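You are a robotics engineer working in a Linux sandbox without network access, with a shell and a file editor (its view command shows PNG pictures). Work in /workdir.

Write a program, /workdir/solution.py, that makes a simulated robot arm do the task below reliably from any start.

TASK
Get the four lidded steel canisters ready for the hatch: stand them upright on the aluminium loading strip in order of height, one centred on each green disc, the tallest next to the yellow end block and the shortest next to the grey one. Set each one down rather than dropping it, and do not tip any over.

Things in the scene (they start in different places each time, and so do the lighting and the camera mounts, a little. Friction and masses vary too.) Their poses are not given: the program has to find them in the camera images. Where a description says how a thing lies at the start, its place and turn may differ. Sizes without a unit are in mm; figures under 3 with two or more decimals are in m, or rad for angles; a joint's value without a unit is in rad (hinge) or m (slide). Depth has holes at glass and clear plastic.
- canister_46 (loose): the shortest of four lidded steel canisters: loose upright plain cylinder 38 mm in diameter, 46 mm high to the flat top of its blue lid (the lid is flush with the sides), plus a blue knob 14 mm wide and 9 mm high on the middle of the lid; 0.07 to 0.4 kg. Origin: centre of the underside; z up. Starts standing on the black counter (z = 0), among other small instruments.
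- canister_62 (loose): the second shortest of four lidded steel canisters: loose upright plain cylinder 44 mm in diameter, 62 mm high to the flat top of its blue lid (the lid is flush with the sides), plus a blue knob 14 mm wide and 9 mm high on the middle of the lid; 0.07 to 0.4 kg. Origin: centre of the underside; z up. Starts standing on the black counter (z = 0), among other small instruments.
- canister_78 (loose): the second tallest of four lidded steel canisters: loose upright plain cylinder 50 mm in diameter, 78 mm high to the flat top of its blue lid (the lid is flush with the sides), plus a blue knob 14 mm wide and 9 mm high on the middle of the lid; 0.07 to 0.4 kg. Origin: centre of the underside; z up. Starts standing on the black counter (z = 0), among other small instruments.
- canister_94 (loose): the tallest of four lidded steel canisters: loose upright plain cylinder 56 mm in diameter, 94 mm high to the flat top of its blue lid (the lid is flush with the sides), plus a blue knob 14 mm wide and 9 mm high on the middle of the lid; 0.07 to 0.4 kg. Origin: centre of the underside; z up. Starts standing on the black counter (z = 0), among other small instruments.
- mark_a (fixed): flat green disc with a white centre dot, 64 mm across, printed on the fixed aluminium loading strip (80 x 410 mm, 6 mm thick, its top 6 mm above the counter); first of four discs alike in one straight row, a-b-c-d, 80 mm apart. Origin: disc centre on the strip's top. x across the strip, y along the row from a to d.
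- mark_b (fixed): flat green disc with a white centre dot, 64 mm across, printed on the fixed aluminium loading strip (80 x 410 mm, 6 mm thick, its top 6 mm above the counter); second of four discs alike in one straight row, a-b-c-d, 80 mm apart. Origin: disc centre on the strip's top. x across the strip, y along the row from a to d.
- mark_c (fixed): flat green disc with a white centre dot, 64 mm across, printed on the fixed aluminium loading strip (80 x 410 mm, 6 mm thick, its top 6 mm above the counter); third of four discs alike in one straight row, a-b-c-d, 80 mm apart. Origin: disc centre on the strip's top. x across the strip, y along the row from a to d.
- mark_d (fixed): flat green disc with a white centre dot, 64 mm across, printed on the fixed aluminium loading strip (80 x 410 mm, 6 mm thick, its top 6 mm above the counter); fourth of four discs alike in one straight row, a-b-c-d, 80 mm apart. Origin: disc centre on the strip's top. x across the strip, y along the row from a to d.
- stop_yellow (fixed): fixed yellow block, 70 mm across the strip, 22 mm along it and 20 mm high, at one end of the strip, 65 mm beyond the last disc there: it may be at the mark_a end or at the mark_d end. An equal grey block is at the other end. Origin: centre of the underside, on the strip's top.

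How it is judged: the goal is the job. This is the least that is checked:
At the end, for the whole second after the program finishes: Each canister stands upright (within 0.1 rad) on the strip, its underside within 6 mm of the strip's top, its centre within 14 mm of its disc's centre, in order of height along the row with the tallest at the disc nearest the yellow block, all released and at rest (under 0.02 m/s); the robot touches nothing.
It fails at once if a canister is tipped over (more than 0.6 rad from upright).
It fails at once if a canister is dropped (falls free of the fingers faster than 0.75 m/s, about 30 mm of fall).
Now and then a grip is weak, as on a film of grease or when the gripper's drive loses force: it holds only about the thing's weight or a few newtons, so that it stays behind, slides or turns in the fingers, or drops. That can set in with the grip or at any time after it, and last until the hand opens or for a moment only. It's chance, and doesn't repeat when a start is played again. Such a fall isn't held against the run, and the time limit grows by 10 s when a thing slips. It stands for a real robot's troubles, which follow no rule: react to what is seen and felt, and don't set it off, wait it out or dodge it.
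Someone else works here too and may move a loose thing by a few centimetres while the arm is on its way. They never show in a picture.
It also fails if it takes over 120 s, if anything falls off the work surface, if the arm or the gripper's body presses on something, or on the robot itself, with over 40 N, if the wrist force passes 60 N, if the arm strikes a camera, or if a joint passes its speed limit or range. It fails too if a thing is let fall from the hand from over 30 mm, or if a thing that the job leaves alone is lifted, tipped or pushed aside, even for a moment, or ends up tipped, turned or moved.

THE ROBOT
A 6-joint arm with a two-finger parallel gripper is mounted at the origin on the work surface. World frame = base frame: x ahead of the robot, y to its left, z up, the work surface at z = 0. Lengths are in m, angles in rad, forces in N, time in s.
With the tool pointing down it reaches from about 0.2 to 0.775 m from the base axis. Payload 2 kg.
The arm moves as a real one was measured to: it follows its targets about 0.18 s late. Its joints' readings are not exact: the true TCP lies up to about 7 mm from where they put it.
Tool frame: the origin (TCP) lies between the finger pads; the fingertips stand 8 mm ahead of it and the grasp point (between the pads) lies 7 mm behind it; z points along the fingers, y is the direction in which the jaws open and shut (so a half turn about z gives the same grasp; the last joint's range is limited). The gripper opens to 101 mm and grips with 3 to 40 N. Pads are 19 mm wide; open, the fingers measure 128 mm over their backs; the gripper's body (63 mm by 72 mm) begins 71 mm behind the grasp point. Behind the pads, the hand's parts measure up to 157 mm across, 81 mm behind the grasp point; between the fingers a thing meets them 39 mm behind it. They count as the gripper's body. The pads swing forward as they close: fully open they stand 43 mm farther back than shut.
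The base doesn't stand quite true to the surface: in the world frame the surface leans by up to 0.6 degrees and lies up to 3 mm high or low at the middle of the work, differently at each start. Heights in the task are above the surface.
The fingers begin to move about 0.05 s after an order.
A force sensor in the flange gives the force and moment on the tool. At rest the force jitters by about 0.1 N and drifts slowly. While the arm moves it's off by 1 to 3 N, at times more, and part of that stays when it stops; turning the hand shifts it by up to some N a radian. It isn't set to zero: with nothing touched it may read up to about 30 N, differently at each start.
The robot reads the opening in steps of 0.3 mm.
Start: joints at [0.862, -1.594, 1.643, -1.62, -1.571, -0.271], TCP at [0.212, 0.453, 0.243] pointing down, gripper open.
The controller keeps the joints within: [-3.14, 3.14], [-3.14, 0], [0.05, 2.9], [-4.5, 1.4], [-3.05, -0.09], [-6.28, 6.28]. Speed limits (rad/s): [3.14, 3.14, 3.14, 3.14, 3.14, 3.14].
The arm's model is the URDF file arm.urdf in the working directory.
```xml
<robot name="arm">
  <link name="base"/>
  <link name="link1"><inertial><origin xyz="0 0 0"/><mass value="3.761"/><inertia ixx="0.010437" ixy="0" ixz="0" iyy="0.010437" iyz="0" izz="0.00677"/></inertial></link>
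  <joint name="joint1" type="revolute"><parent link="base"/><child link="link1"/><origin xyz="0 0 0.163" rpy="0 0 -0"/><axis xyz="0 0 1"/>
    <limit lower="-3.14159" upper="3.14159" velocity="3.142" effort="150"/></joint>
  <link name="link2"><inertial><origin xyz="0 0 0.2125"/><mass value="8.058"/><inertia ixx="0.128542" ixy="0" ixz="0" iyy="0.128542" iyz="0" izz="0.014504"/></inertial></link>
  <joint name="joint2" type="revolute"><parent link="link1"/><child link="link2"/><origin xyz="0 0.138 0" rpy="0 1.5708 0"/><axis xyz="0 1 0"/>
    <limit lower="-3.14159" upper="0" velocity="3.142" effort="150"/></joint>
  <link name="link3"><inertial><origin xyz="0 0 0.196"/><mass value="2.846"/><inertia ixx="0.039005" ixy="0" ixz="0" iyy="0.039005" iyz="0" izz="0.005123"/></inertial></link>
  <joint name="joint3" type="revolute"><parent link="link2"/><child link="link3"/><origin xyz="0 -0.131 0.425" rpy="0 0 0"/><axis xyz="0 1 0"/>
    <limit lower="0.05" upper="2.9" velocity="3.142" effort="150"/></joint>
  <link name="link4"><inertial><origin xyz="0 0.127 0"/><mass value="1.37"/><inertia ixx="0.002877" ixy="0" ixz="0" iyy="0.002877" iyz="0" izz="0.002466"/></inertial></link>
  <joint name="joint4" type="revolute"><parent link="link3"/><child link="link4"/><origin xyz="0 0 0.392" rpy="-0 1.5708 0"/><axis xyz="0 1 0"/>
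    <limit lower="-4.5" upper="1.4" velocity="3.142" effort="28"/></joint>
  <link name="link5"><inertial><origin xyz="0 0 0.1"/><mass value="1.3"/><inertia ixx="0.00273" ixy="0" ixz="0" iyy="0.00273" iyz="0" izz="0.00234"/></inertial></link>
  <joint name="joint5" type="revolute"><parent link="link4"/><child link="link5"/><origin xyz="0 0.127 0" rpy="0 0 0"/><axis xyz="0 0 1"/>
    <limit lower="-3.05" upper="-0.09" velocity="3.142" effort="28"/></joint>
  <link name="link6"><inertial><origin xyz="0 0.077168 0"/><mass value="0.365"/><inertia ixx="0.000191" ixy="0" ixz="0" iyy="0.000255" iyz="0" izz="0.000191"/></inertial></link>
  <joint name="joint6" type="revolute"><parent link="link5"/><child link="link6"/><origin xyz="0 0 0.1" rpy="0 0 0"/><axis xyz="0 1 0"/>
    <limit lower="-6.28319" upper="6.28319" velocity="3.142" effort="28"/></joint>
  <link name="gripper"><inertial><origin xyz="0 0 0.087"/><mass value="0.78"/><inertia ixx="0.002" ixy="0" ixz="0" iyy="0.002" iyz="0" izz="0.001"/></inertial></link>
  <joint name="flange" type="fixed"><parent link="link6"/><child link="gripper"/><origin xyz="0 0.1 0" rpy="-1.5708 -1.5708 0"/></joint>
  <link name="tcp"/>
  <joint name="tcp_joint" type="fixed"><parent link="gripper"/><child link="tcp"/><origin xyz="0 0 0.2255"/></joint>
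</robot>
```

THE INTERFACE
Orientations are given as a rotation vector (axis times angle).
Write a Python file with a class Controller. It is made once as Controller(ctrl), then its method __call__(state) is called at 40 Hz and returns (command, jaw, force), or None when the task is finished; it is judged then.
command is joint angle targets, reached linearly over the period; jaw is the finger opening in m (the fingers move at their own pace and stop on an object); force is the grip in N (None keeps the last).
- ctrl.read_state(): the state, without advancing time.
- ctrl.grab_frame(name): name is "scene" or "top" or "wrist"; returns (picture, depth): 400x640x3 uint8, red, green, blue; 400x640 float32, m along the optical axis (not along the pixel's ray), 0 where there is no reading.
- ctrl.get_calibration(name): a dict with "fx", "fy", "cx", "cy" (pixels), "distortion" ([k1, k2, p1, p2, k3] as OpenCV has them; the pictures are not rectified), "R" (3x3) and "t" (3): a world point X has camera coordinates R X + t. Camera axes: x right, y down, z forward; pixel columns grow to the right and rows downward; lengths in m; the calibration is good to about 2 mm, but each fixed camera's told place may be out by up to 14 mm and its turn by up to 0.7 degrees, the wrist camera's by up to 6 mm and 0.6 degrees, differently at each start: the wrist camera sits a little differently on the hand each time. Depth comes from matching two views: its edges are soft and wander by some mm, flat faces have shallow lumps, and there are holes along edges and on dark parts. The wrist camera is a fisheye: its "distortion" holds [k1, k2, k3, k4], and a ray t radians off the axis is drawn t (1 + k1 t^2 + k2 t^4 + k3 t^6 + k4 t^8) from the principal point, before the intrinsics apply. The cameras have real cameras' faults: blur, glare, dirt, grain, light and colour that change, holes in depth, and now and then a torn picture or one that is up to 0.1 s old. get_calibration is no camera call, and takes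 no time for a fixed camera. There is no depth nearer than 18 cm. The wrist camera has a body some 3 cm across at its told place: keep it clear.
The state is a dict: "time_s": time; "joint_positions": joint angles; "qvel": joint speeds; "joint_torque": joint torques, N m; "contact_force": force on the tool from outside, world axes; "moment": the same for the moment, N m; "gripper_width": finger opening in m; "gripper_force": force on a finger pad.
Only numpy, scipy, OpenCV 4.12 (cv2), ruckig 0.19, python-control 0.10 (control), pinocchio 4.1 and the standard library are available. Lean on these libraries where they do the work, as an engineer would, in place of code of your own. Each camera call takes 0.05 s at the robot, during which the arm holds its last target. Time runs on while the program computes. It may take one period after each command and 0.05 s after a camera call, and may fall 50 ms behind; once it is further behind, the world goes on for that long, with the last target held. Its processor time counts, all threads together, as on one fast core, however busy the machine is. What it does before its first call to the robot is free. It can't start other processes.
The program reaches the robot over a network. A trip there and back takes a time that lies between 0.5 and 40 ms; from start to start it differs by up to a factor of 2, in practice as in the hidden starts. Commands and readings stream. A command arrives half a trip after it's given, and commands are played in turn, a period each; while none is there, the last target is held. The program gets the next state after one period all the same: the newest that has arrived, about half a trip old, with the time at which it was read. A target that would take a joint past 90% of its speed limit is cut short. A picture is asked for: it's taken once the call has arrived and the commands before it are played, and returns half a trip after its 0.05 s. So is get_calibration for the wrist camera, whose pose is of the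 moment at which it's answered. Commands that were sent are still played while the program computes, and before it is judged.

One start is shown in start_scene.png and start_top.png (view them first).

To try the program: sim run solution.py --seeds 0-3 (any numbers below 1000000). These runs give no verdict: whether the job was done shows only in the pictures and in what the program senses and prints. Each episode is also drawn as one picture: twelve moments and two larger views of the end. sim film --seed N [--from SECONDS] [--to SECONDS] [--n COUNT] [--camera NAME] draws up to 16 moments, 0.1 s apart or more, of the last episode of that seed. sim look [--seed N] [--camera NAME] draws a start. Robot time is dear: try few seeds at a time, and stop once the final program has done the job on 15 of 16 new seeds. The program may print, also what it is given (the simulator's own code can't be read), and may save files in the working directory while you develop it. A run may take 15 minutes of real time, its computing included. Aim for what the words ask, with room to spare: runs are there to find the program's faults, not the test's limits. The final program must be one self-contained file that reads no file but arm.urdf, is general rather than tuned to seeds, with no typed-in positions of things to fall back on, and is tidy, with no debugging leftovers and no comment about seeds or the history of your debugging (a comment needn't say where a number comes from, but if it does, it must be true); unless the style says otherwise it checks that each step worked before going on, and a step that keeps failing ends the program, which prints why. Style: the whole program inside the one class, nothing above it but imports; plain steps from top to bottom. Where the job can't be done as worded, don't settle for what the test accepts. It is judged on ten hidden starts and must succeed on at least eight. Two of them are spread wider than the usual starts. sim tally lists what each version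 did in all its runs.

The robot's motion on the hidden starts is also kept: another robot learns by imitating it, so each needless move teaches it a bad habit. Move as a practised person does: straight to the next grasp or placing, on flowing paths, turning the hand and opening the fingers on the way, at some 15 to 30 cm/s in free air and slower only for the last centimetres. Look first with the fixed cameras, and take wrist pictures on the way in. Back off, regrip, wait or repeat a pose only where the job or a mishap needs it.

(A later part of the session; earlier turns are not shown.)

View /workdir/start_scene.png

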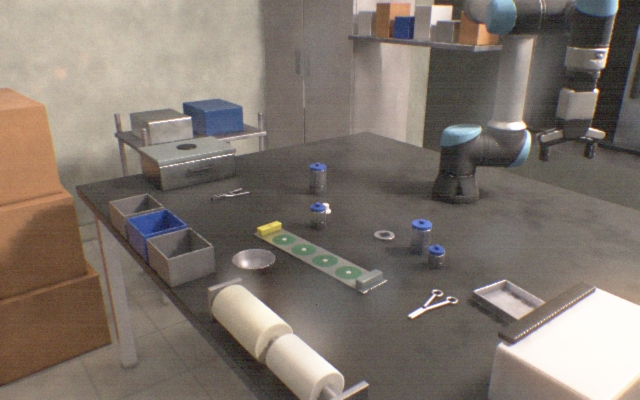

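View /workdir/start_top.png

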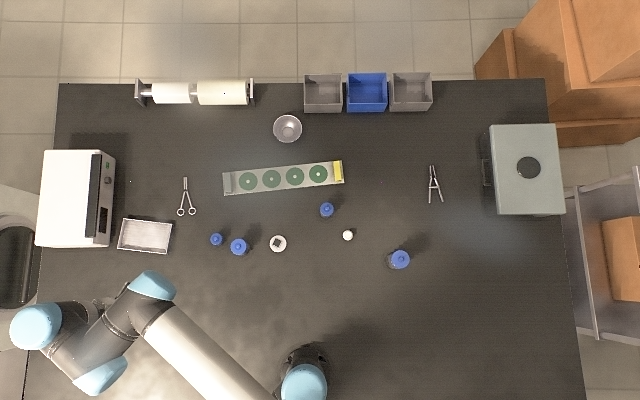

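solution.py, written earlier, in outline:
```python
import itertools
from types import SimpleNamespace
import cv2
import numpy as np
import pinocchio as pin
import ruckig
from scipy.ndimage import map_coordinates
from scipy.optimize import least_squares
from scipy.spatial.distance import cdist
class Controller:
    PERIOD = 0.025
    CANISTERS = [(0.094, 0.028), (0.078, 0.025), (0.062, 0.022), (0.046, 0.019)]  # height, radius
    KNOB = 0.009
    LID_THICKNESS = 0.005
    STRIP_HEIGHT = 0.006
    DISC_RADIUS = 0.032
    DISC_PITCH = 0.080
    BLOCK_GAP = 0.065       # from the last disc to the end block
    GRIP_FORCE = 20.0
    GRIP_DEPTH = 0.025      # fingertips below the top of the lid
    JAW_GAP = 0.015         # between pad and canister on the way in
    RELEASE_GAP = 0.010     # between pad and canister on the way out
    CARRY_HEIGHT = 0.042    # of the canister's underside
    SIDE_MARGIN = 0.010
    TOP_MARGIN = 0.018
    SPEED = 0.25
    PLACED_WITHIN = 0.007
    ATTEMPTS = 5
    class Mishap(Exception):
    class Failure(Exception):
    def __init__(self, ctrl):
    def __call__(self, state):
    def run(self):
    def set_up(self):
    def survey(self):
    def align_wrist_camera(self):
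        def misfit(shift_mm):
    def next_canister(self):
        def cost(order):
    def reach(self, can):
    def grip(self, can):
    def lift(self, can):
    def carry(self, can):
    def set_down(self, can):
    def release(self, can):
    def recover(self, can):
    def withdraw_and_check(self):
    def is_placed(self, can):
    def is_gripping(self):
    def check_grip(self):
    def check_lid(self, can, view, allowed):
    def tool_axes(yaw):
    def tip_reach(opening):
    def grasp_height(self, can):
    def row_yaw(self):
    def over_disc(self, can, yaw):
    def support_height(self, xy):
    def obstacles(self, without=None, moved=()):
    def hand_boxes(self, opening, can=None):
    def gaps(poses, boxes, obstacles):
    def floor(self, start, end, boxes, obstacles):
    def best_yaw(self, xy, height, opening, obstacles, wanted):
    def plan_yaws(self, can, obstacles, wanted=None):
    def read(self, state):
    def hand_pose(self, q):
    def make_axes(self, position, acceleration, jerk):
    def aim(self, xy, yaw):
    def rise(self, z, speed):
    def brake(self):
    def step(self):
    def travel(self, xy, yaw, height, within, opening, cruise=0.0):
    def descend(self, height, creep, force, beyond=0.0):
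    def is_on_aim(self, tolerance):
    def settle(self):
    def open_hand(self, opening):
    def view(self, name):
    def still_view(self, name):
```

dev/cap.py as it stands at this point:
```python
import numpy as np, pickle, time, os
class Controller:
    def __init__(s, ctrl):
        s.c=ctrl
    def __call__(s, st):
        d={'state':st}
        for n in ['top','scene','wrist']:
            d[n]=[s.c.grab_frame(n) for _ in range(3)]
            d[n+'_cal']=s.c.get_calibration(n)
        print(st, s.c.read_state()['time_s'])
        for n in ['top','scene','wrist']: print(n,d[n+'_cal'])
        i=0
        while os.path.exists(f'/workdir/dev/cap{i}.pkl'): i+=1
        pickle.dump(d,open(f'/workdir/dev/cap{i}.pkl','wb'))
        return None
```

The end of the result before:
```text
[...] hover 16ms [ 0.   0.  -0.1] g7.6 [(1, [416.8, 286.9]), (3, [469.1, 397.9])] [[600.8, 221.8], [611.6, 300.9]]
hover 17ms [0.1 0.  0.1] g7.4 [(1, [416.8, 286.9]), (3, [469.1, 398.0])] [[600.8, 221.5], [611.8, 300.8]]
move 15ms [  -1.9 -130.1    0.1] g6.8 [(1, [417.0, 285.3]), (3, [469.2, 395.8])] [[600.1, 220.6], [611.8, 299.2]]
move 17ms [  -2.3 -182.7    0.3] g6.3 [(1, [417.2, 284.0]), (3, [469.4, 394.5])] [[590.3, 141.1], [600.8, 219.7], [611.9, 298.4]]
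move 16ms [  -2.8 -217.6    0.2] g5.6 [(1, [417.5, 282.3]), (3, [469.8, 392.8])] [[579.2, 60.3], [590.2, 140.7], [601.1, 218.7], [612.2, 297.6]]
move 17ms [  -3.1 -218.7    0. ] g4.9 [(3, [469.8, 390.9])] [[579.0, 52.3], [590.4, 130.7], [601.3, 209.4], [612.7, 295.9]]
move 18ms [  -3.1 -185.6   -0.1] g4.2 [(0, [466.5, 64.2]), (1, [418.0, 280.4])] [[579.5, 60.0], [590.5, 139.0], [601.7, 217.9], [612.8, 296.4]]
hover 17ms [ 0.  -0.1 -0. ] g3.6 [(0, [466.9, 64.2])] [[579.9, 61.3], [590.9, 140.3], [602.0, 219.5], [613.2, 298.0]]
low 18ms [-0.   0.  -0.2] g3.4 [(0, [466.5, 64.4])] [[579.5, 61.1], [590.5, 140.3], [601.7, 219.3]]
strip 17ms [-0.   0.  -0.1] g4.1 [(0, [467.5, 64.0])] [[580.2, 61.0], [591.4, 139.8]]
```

```bash
cd /workdir; cat > dev/tail.py <<'E'


import pickle, os, time as _t
_Base = Controller
class _Rec:
    def __init__(s, c): s.c=c; s.ev=[]; s.cal={}
    def get_calibration(s,n): s.cal[n]=s.c.get_calibration(n); return s.cal[n]
    def grab_frame(s,n):
        f=s.c.grab_frame(n); s.ev.append(('frame',n,f)); return f
    def read_state(s):
        f=s.c.read_state(); s.ev.append(('read',f)); return f
class Controller(_Base):
    def __init__(s, ctrl):
        s.rec=_Rec(ctrl); s.notes=[]; s.phase=''
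        super().__init__(s.rec)
    def __call__(s, st):
        s.rec.ev.append(('state',st))
        try: o=super().__call__(st)
        except Exception:
            import traceback; print(traceback.format_exc()); o=None
        if o is None:
            import uuid
            name=f'/tmp/rec_{uuid.uuid4().hex[:5]}.pkl'.replace('/tmp','/workdir/dev')
            pickle.dump(dict(ev=s.rec.ev,cal=s.rec.cal,notes=s.notes),open(name,'wb')); print(name, 'end t=%.1f'%s.time)
            print('final err', [np.round((c.xy-s.discs[c.index])*1e3,1).tolist() for c in s.cans if c.xy is not None])
        else: s.rec.ev.append(('cmd',o,s.hand.copy(),list(s.across.inp.current_position)+list(s.upward.inp.current_position),s.phase))
        return o
def _wrap(n):
    f=getattr(_Base,n)
    def g(s,*a,**k):
        s.phase=n; s.notes.append((s.time,n,a[0].name if a else ''))
        return (yield from f(s,*a,**k))
    setattr(Controller,n,g)
for _n in 'reach grip lift carry set_down release recover withdraw_and_check'.split(): _wrap(_n)
def _lih(s,can,view):
    o=_Base.lid_in_hand(s,can,view); s.notes.append((s.time,'inhand',None if o is None else (o*1e3).round(1).tolist())); return o
Controller.lid_in_hand=_lih
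def _look(s,target=None):
    o=_Base.look(s,target); c=target or s.held
    s.notes.append((s.time,'look',o,'hand',(s.hand[:3]*1e3).round().tolist(),round(np.degrees(s.hand[3])),'g',round(s.ground*1e3,1),c and c.xy is not None and (c.xy*1e3).round(1).tolist(),'disc',c and (s.discs[c.index]*1e3).round(1).tolist())); return o
Controller.look=_look
def _desc(s,height,*a,**k):
    o=yield from _Base.descend(s,height,*a,**k); s.notes.append((s.time,'descended',o,round((s.hand[2]-s.ground-height)*1e3,1))); return o
Controller.descend=_desc
E
cat > dev/go.sh <<'E'
cd /workdir; cat solution.py dev/tail.py > dev/rec.py; sim run dev/rec.py --seeds $1
E
cat > dev/show.py <<'E'
import sys,pickle,numpy as np,cv2
import matplotlib; matplotlib.use('Agg'); import matplotlib.pyplot as plt
d=pickle.load(open(f'/workdir/dev/rec_{sys.argv[1]}.pkl','rb'))
t0,t1=(float(sys.argv[2]),float(sys.argv[3])) if len(sys.argv)>2 else (0,999)
for n in d['notes']:
    if t0<=n[0]<=t1: print('%.2f'%n[0],*n[1:])
S=[e[1] for e in d['ev'] if e[0]=='state'];C=[e for e in d['ev'] if e[0]=='cmd'];S=S[:len(C)]
t=np.array([s['time_s'] for s in S]);H=np.array([c[2] for c in C]);P=np.array([c[3] for c in C]);k=(t>=t0)&(t<=t1)
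fig,ax=plt.subplots(5,1,figsize=(15,13))
v=np.gradient(H[:,:3],t,axis=0)
ax[0].plot(t[k],np.linalg.norm(v,axis=1)[k]);ax[0].plot(t[k],v[k,2],lw=.5);ax[0].grid()
ax[1].plot(t[k],H[k,2]);ax[1].plot(t[k],P[k,3],lw=.5);ax[1].plot(t[k],[s['gripper_width'] for s,j in zip(S,k) if j]);ax[1].plot(t[k],H[k,3]/10);ax[1].grid()
F=np.array([s['contact_force'] for s in S]);ax[2].plot(t[k],(F-F[0])[k]);ax[2].plot(t[k],[s['gripper_force']/4 for s,j in zip(S,k) if j],'k');ax[2].grid()
L=np.r_[0,np.cumsum(np.linalg.norm(np.diff(H[:,:2],axis=0),axis=1))];ax[3].plot(L[k],H[k,2],'.-',ms=2);ax[3].set_aspect('equal')
ax[4].plot(-H[k,1],H[k,0],'.-',ms=2);ax[4].set_aspect('equal')
plt.tight_layout();plt.savefig('/workdir/dev/e.png',dpi=90)
E
bash dev/go.sh 6-6
```

```text
seed 6: ran (33.47 s, 0.13 s of it while the program computed)
  peaks (forces smoothed over 0.04 s; joint_speed as a share of its limit): {'wrist_N': 10.38, 'joint_speed': 0.24}
  printed:
    All four canisters stand on their discs.
    /workdir/dev/rec_3ec57.pkl end t=32.0
    final err [[0.7, -3.2], [0.5, -0.3], [0.9, -1.1], [1.1, -2.8]]
seed 6 drawn, picture: /workdir/pics/film_4_6.png
1 run
```

```bash
cd /workdir; python3 dev/show.py 3ec57
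```

View /workdir/dev/e.png

View /workdir/pics/film_4_6.png

```text
0.51 look False hand [212.0, 453.0, 243.0] 65 g 9.8 None disc None
0.51 reach canister_46
2.42 look True hand [526.0, 237.0, 139.0] 88 g 8.5 [552.1, 213.0] disc [667.6, -65.0]
2.77 look True hand [550.0, 215.0, 99.0] 91 g 7.7 [552.6, 212.5] disc [673.8, -58.1]
3.70 descended False 1.3
3.77 inhand [-0.5, 0.1, 17.5]
3.77 grip canister_46
4.17 lift canister_46
4.62 inhand [-1.2, -0.2, 17.3]
4.62 carry canister_46
6.08 inhand [-0.8, 0.0, 17.5]
6.08 look False hand [658.0, -31.0, 74.0] 91 g 6.1 [552.7, 211.9] disc [673.8, -58.1]
6.38 inhand [-0.9, 0.1, 17.5]
6.38 look False hand [672.0, -55.0, 70.0] 91 g 6.1 [552.7, 211.9] disc [673.3, -61.5]
6.38 set_down canister_46
7.42 descended True -3.1
7.42 release canister_46
7.70 inhand [-3.7, 1.1, 14.9]
7.70 reach canister_78
9.02 look True hand [532.0, -49.0, 124.0] 91 g 6.2 [499.7, -50.8] disc [670.2, 98.5]
9.34 look True hand [501.0, -48.0, 117.0] 91 g 6.2 [499.5, -49.8] disc [670.2, 98.5]
10.17 descended False 1.5
10.23 inhand [-0.1, 0.0, 21.8]
10.23 grip canister_78
10.63 lift canister_78
11.08 inhand [-0.3, -0.4, 22.8]
11.08 carry canister_78
12.22 inhand [-0.6, -0.1, 22.3]
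12.22 look False hand [646.0, 75.0, 101.0] 91 g 6.3 [499.5, -49.9] disc [670.2, 98.5]
12.53 inhand [-1.5, 0.3, 20.9]
12.53 look False hand [668.0, 97.0, 96.0] 91 g 6.3 [499.5, -49.9] disc [670.2, 98.5]
12.53 set_down canister_78
13.60 descended True -3.2
13.60 release canister_78
13.87 inhand [-1.8, 0.5, 21.5]
13.87 reach canister_62
15.19 look True hand [529.0, 122.0, 111.0] 91 g 6.4 [497.7, 124.5] disc [671.8, 18.5]
15.48 look True hand [501.0, 126.0, 107.0] 91 g 6.4 [499.4, 124.7] disc [671.8, 18.5]
16.31 descended False 1.3
16.38 inhand [-1.0, 0.2, 19.2]
16.38 grip canister_62
16.78 lift canister_62
17.23 inhand [-1.0, 0.1, 19.7]
17.23 carry canister_62
18.29 inhand [-1.3, 0.1, 19.4]
18.29 look False hand [645.0, 40.0, 91.0] 91 g 6.2 [499.5, 123.6] disc [671.8, 18.5]
18.59 inhand [-1.5, 0.1, 19.0]
18.59 look False hand [670.0, 22.0, 86.0] 91 g 6.2 [499.5, 123.6] disc [671.8, 18.5]
18.59 set_down canister_62
19.77 descended True -3.9
19.77 release canister_62
20.03 inhand [-2.6, 0.9, 18.4]
20.03 reach canister_94
22.78 look True hand [370.0, -380.0, 135.0] 91 g 6.7 [344.8, -407.8] disc [669.4, 180.2]
23.18 look True hand [347.0, -405.0, 124.0] 91 g 6.8 [344.9, -407.5] disc [669.4, 180.2]
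24.07 descended False 1.5
24.15 inhand [-0.7, 0.1, 23.9]
24.15 grip canister_94
24.55 lift canister_94
24.99 inhand [-0.8, -0.0, 24.5]
24.99 carry canister_94
28.17 inhand [-1.7, -0.0, 23.6]
28.17 look False hand [650.0, 155.0, 185.0] 91 g 6.8 [345.0, -408.2] disc [669.4, 180.2]
28.48 inhand [-1.4, -0.0, 23.8]
28.48 look False hand [668.0, 180.0, 184.0] 91 g 6.9 [345.0, -408.2] disc [669.4, 180.2]
28.48 set_down canister_94
30.03 descended True -2.5
30.03 release canister_94
30.31 inhand [-4.6, 0.6, 21.5]
30.31 withdraw_and_check
```

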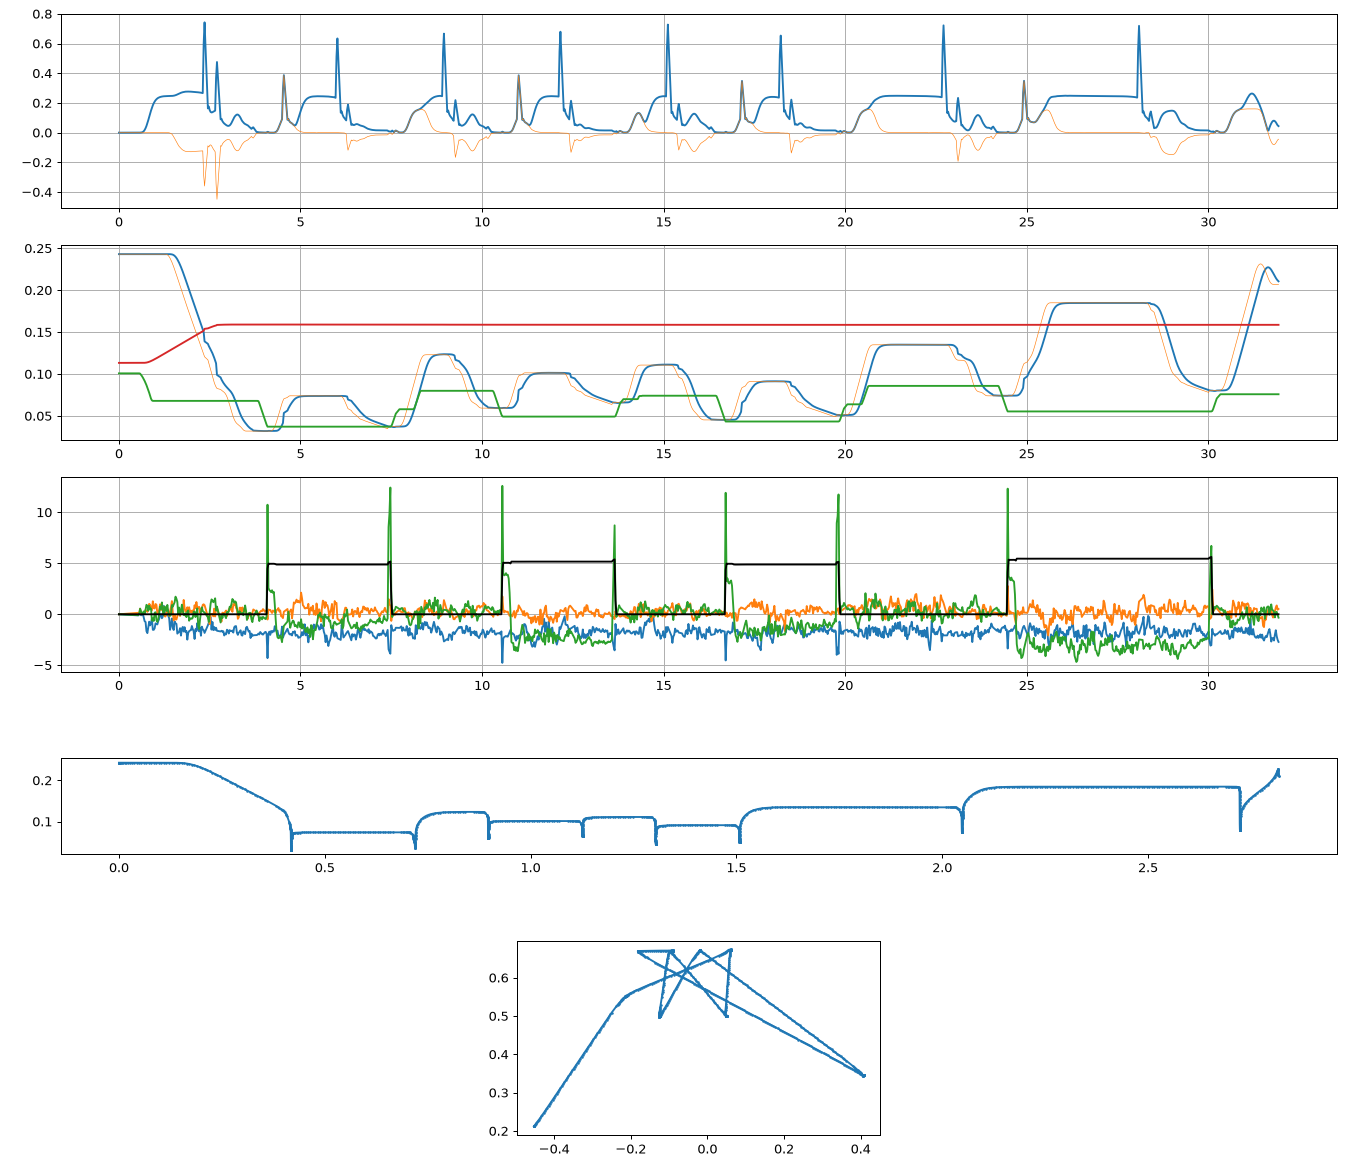

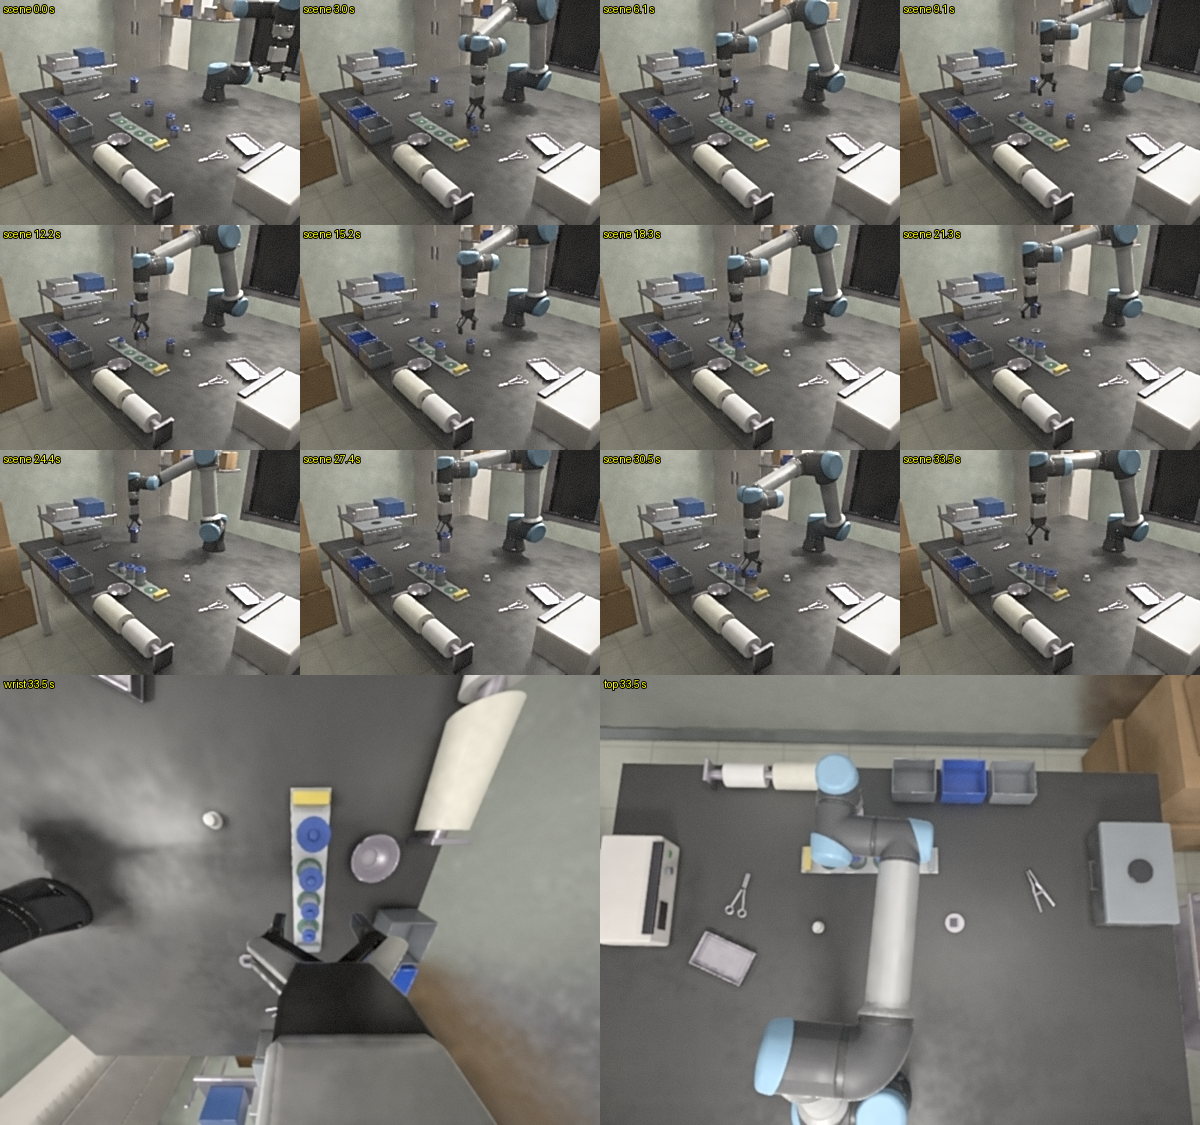

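```bash
cd /workdir; sed -i "s/s.rec.ev.append(('cmd',o,s.hand.copy(),/s.rec.ev.append(('cmd',o,h0,/; s/        s.rec.ev.append(('state',st))/        s.rec.ev.append(('state',st)); s.read(st); h0=s.hand.copy()/" dev/tail.py
cat > dev/rp.py <<'E'
# feed recorded wrist frames through the current perception code
import sys,pickle,numpy as np,cv2
sys.path.insert(0,'/workdir')
from solution import Controller
np.set_printoptions(precision=1,suppress=True,linewidth=190)
class Fake:
    def __init__(s,d): s.d=d;s.n={};s.cur=None
    def get_calibration(s,n): return s.d['cal'][n]
    def grab_frame(s,n):
        if s.cur: return s.cur[0]
        L=[e[2] for e in s.d['ev'] if e[0]=='frame' and e[1]==n][:3];s.n[n]=s.n.get(n,-1)+1;return L[s.n[n]%3]
    def read_state(s): return s.cur[1] if s.cur else s.d['ev'][0][1]
def frames(name):
    d=pickle.load(open(f'/workdir/dev/rec_{name}.pkl','rb'));F=Fake(d);c=Controller(F);c.read(F.read_state());c.set_up();c.survey();c.align_wrist_camera()
    for i,e in enumerate(d['ev']):
        if e[0] in('state','read'): last=e[1]
        if e[0]=='frame' and e[1]=='wrist':
            F.cur=(e[2],d['ev'][i+1][1]);c.read(last);v=c.view('wrist')
            r=[n for n in d['notes'] if n[1]=='reach' and n[0]<c.time-.01]
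            can=[k for k in c.cans if r and k.name==r[-1][2]]
            yield c,v,(can[0] if can else None),[n[1] for n in d['notes'] if n[0]<c.time-.01 and n[1] not in('look','inhand','descended')][-1:]
E
cat > dev/r1.py <<'E'
from rp import *
ims=[]
for c,v,can,ph in frames(sys.argv[1]):
    out=[]
    for b in c.blobs(v,'blue'):
        cl=c.points(v,b.pixels)
        if len(cl)<.5*len(b.pixels): continue
        z=np.percentile(cl[:,2],50);xy=np.median(cl[:,:2],0);h=z-c.counter_z(v,xy);g=min(c.cans,key=lambda k:abs(k.height-h))
        if np.linalg.norm(xy-c.hand[:2])>.08: continue
        r=[c.fit_rim(v,b,z,g.radius,t) for t in(.003,.005)]
        if r[0] and r[1]: out.append(('%.1f'%((h-g.height)*1e3),'%.2f %.2f'%tuple((k.radius-g.radius)*1e3 for k in r),r[0].arc))
    o=c.lid_in_hand(can,v) if can else None
    print('%.2f'%c.time,ph,out,None if o is None else o*1e3, len(c.find_discs(v)))
    if can and (o is not None or ph[0]=='carry'):
        e=cv2.resize(v.picture[140:320,260:440,::-1],None,fx=1.5,fy=1.5)
        for col in('blue','green'):
          for b in c.blobs(v,col):
            for u in b.edge: cv2.circle(e,tuple(((u-(260,140)+.5)*1.5).astype(int)),0,(0,0,255),-1)
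        ims.append(e)
ims=ims[:20];ims+=[ims[0]*0]*(-len(ims)%5)
cv2.imwrite('/workdir/dev/d.png',np.vstack([np.hstack(ims[i:i+5]) for i in range(0,len(ims),5)]))
E
cd dev; cp ../arm.urdf .; python3 r1.py 3ec57
```

View /workdir/dev/d.png

```bash
bash /workdir/dev/go.sh 10-13
```

```text
0.29 [] [] None 0
0.37 [] [] None 0
0.43 [] [] None 0
0.51 [] [] None 0
2.42 ['reach'] [('-0.1', '0.06 -0.19', 1.0)] None 0
2.77 ['reach'] [('-0.1', '-0.17 -0.38', 1.0), ('-46.3', '13.83 11.76', 0.125)] None 1
3.77 ['reach'] [('-45.9', '9.24 9.24', 0.125), ('-45.9', '0.50 0.50', 0.1875)] [-0.5  0.1 17.5] 1
4.62 ['lift'] [] [-1.2 -0.2 17.3] 2
6.08 ['carry'] [('-39.5', '10.76 10.72', 0.6875), ('-7.9', '-3.97 -3.76', 0.25), ('-46.0', '137.56 138.59', 0.125)] [-0.8  0.  17.5] 1
6.38 ['carry'] [('-39.6', '11.05 10.97', 0.5), ('-39.5', '11.83 12.05', 0.4375)] [-0.9  0.1 17.5] 2
7.70 ['release'] [('-39.2', '1.61 11.04', 0.3125), ('-20.5', '-2.78 -2.84', 0.3125)] [-3.7  1.1 14.9] 2
9.02 ['reach'] [('-0.5', '1.31 1.15', 0.9375)] None 0
9.34 ['reach'] [('-0.1', '0.15 -0.04', 1.0), ('-45.2', '-2.10 -1.78', 0.375)] None 2
10.23 ['reach'] [('-46.0', '6.53 6.53', 0.125)] [-0.1  0.  21.8] 2
11.08 ['lift'] [] [-0.3 -0.4 22.8] 2
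12.22 ['carry'] [('-39.5', '10.21 10.35', 0.5625)] [-0.6 -0.1 22.3] 1
12.53 ['carry'] [('-39.6', '6.78 -1.97', 0.375)] [-1.5  0.3 20.9] 1
13.87 ['release'] [('-39.6', '12.68 12.68', 1.0), ('-38.3', '6.38 2.57', 0.375), ('-46.1', '-1.11 6.12', 0.3125), ('-39.7', '14.46 10.42', 0.125)] [-1.8  0.5 21.5] 1
15.19 ['reach'] [('-0.3', '0.24 0.05', 1.0), ('-45.9', '12.61 41.28', 0.125)] None 1
15.48 ['reach'] [('-0.4', '-0.24 -0.43', 1.0), ('-46.0', '4.11 3.90', 0.3125)] None 1
16.38 ['reach'] [('-45.9', '1.16 1.39', 0.5), ('-45.9', '16.34 26.79', 0.125)] [-1.   0.2 19.2] 2
17.23 ['lift'] [('-46.1', '-1.22 -1.30', 0.375), ('-46.0', '228.64 229.42', 0.125)] [-1.   0.1 19.7] 1
18.29 ['carry'] [('-37.1', '2.73 2.59', 0.5), ('-39.4', '-0.05 -0.18', 0.3125)] [-1.3  0.1 19.4] 0
18.59 ['carry'] [('-39.4', '9.38 2.98', 0.25), ('-45.8', '2.23 2.40', 0.3125)] [-1.5  0.1 19. ] 1
20.03 ['release'] [('-38.8', '4.71 4.71', 0.4375), ('-45.9', '11.36 11.65', 0.1875), ('3.5', '165.96 165.69', 0.125)] [-2.6  0.9 18.4] 1
22.78 ['reach'] [('-0.3', '1.89 1.47', 0.75), ('-10.2', '-7.29 -7.43', 0.4375), ('-45.1', '78.19 104.39', 0.125)] None 0
23.18 ['reach'] [('-0.4', '0.19 0.00', 1.0)] None 0
24.15 ['reach'] [] [-0.7  0.1 23.9] 0
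24.99 ['lift'] [] [-0.8 -0.  24.5] 0
28.17 ['carry'] [('-39.4', '10.13 10.16', 0.5625), ('34.2', '66441310.95 26.57', 0.0625), ('63.5', '117167467.67 216031764.86', 0.0625)] [-1.7 -0.  23.6] 0
28.48 ['carry'] [('-39.7', '9.15 8.67', 0.375)] [-1.4 -0.  23.8] 0
30.31 ['release'] [('3.4', '-4.24 -3.93', 0.3125), ('-38.9', '22.07 23.15', 0.125), ('-46.0', '12.10 12.11', 0.1875)] [-4.6  0.6 21.5] 0
32.02 ['withdraw_and_check'] [('5.6', '-0.73 -0.83', 1.0), ('5.9', '-0.68 -0.95', 1.0), ('-38.7', '19.79 19.79', 0.125)] None 0
```

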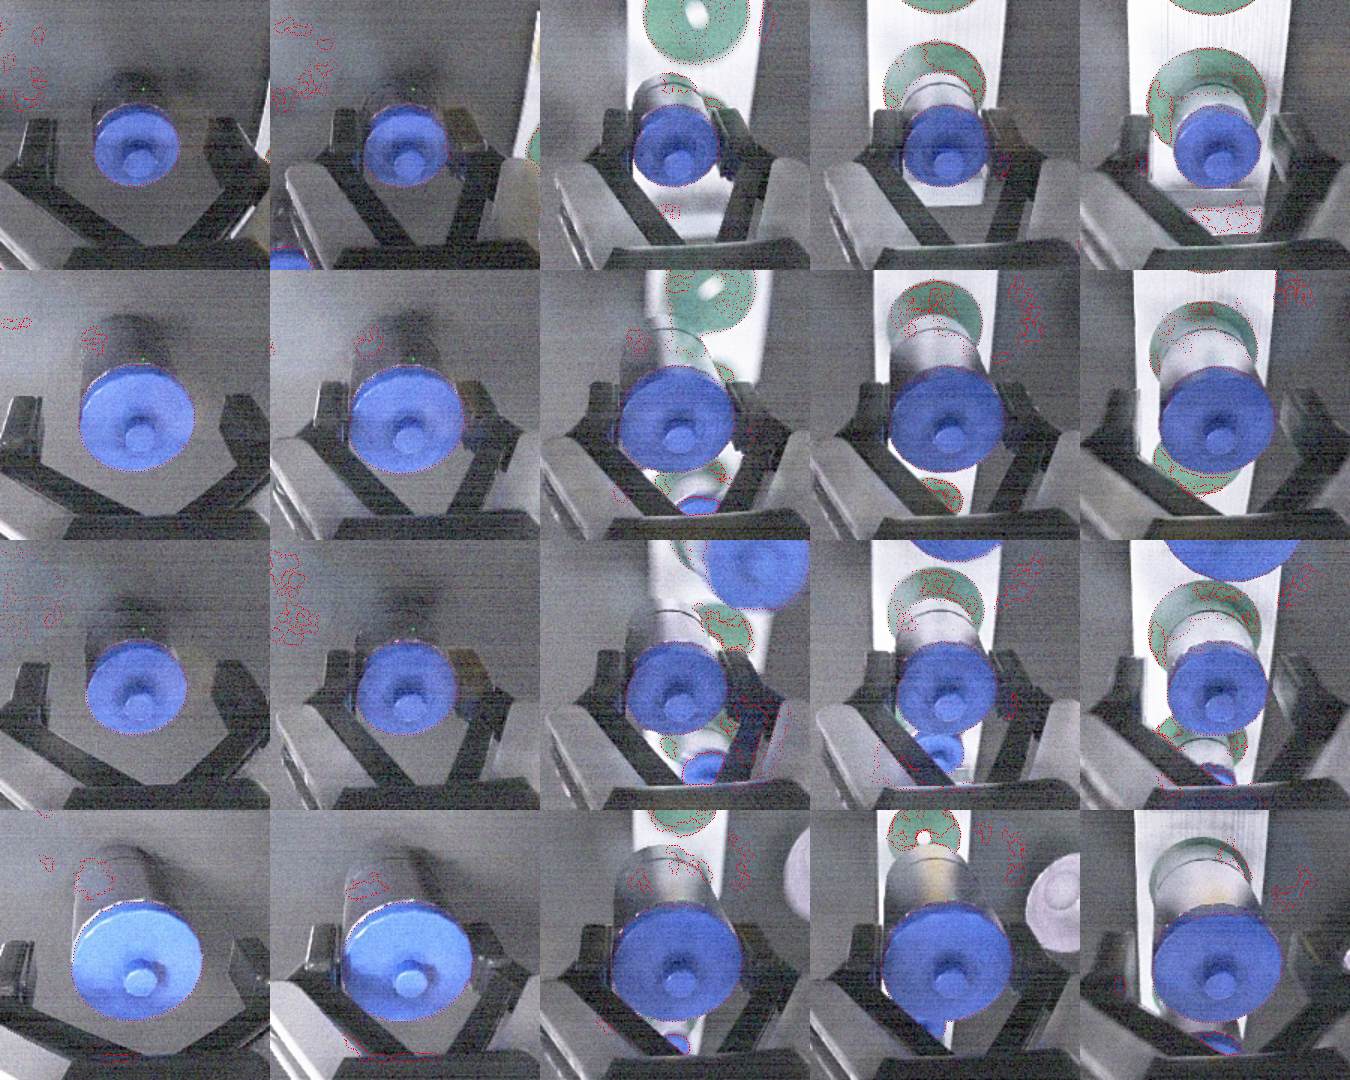

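```text
seed 10: stopped at 33.85 s: the program stopped with an error, or used up its computing time (33.85 s)
  peaks (forces smoothed over 0.04 s; joint_speed as a share of its limit): {'wrist_N': 20.83, 'joint_speed': 0.28}
  printed:
    Traceback (most recent call last):
      File "/workdir/dev/rec.py", line 804, in __call__
        pickle.dump(dict(ev=s.rec.ev,cal=s.rec.cal,notes=s.notes),open(name,'wb')); print(name, 'end t=%.1f'%s.time)
        ~~~~~~~~~~~^^^^^^^^^^^^^^^^^^^^^^^^^^^^^^^^^^^^^^^^^^^^^^^^^^^^^^^^^^^^^^^
    OSError: [Errno 27] File too large
    canister_62: the strip was not felt
    All four canisters stand on their discs.
seed 11: stopped at 30.21 s: the program stopped with an error, or used up its computing time (30.21 s)
  peaks (forces smoothed over 0.04 s; joint_speed as a share of its limit): {'wrist_N': 15.09, 'joint_speed': 0.33}
  printed:
    Traceback (most recent call last):
      File "/workdir/dev/rec.py", line 804, in __call__
        pickle.dump(dict(ev=s.rec.ev,cal=s.rec.cal,notes=s.notes),open(name,'wb')); print(name, 'end t=%.1f'%s.time)
        ~~~~~~~~~~~^^^^^^^^^^^^^^^^^^^^^^^^^^^^^^^^^^^^^^^^^^^^^^^^^^^^^^^^^^^^^^^
    OSError: [Errno 27] File too large
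    All four canisters stand on their discs.
seed 12: stopped at 33.42 s: the program stopped with an error, or used up its computing time (33.42 s)
  peaks (forces smoothed over 0.04 s; joint_speed as a share of its limit): {'wrist_N': 10.52, 'joint_speed': 0.24}
  printed:
    Traceback (most recent call last):
      File "/workdir/dev/rec.py", line 804, in __call__
        pickle.dump(dict(ev=s.rec.ev,cal=s.rec.cal,notes=s.notes),open(name,'wb')); print(name, 'end t=%.1f'%s.time)
        ~~~~~~~~~~~^^^^^^^^^^^^^^^^^^^^^^^^^^^^^^^^^^^^^^^^^^^^^^^^^^^^^^^^^^^^^^^
    OSError: [Errno 27] File too large
    canister_46: the strip was not felt
    All four canisters stand on their discs.
seed 13: stopped at 32.47 s: the program stopped with an error, or used up its computing time (32.47 s)
  peaks (forces smoothed over 0.04 s; joint_speed as a share of its limit): {'wrist_N': 13.86, 'joint_speed': 0.27}; upsets: ['canister_46 was moved 32 mm at 1.2 s']
  printed:
    Traceback (most recent call last):
      File "/workdir/dev/rec.py", line 804, in __call__
        pickle.dump(dict(ev=s.rec.ev,cal=s.rec.cal,notes=s.notes),open(name,'wb')); print(name, 'end t=%.1f'%s.time)
        ~~~~~~~~~~~^^^^^^^^^^^^^^^^^^^^^^^^^^^^^^^^^^^^^^^^^^^^^^^^^^^^^^^^^^^^^^^
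    OSError: [Errno 27] File too large
    All four canisters stand on their discs.
seed 10 drawn, picture: /workdir/pics/film_8_10.png
seed 11 drawn, picture: /workdir/pics/film_8_11.png
seed 12 drawn, picture: /workdir/pics/film_8_12.png
seed 13 drawn, picture: /workdir/pics/film_8_13.png
4 run
```

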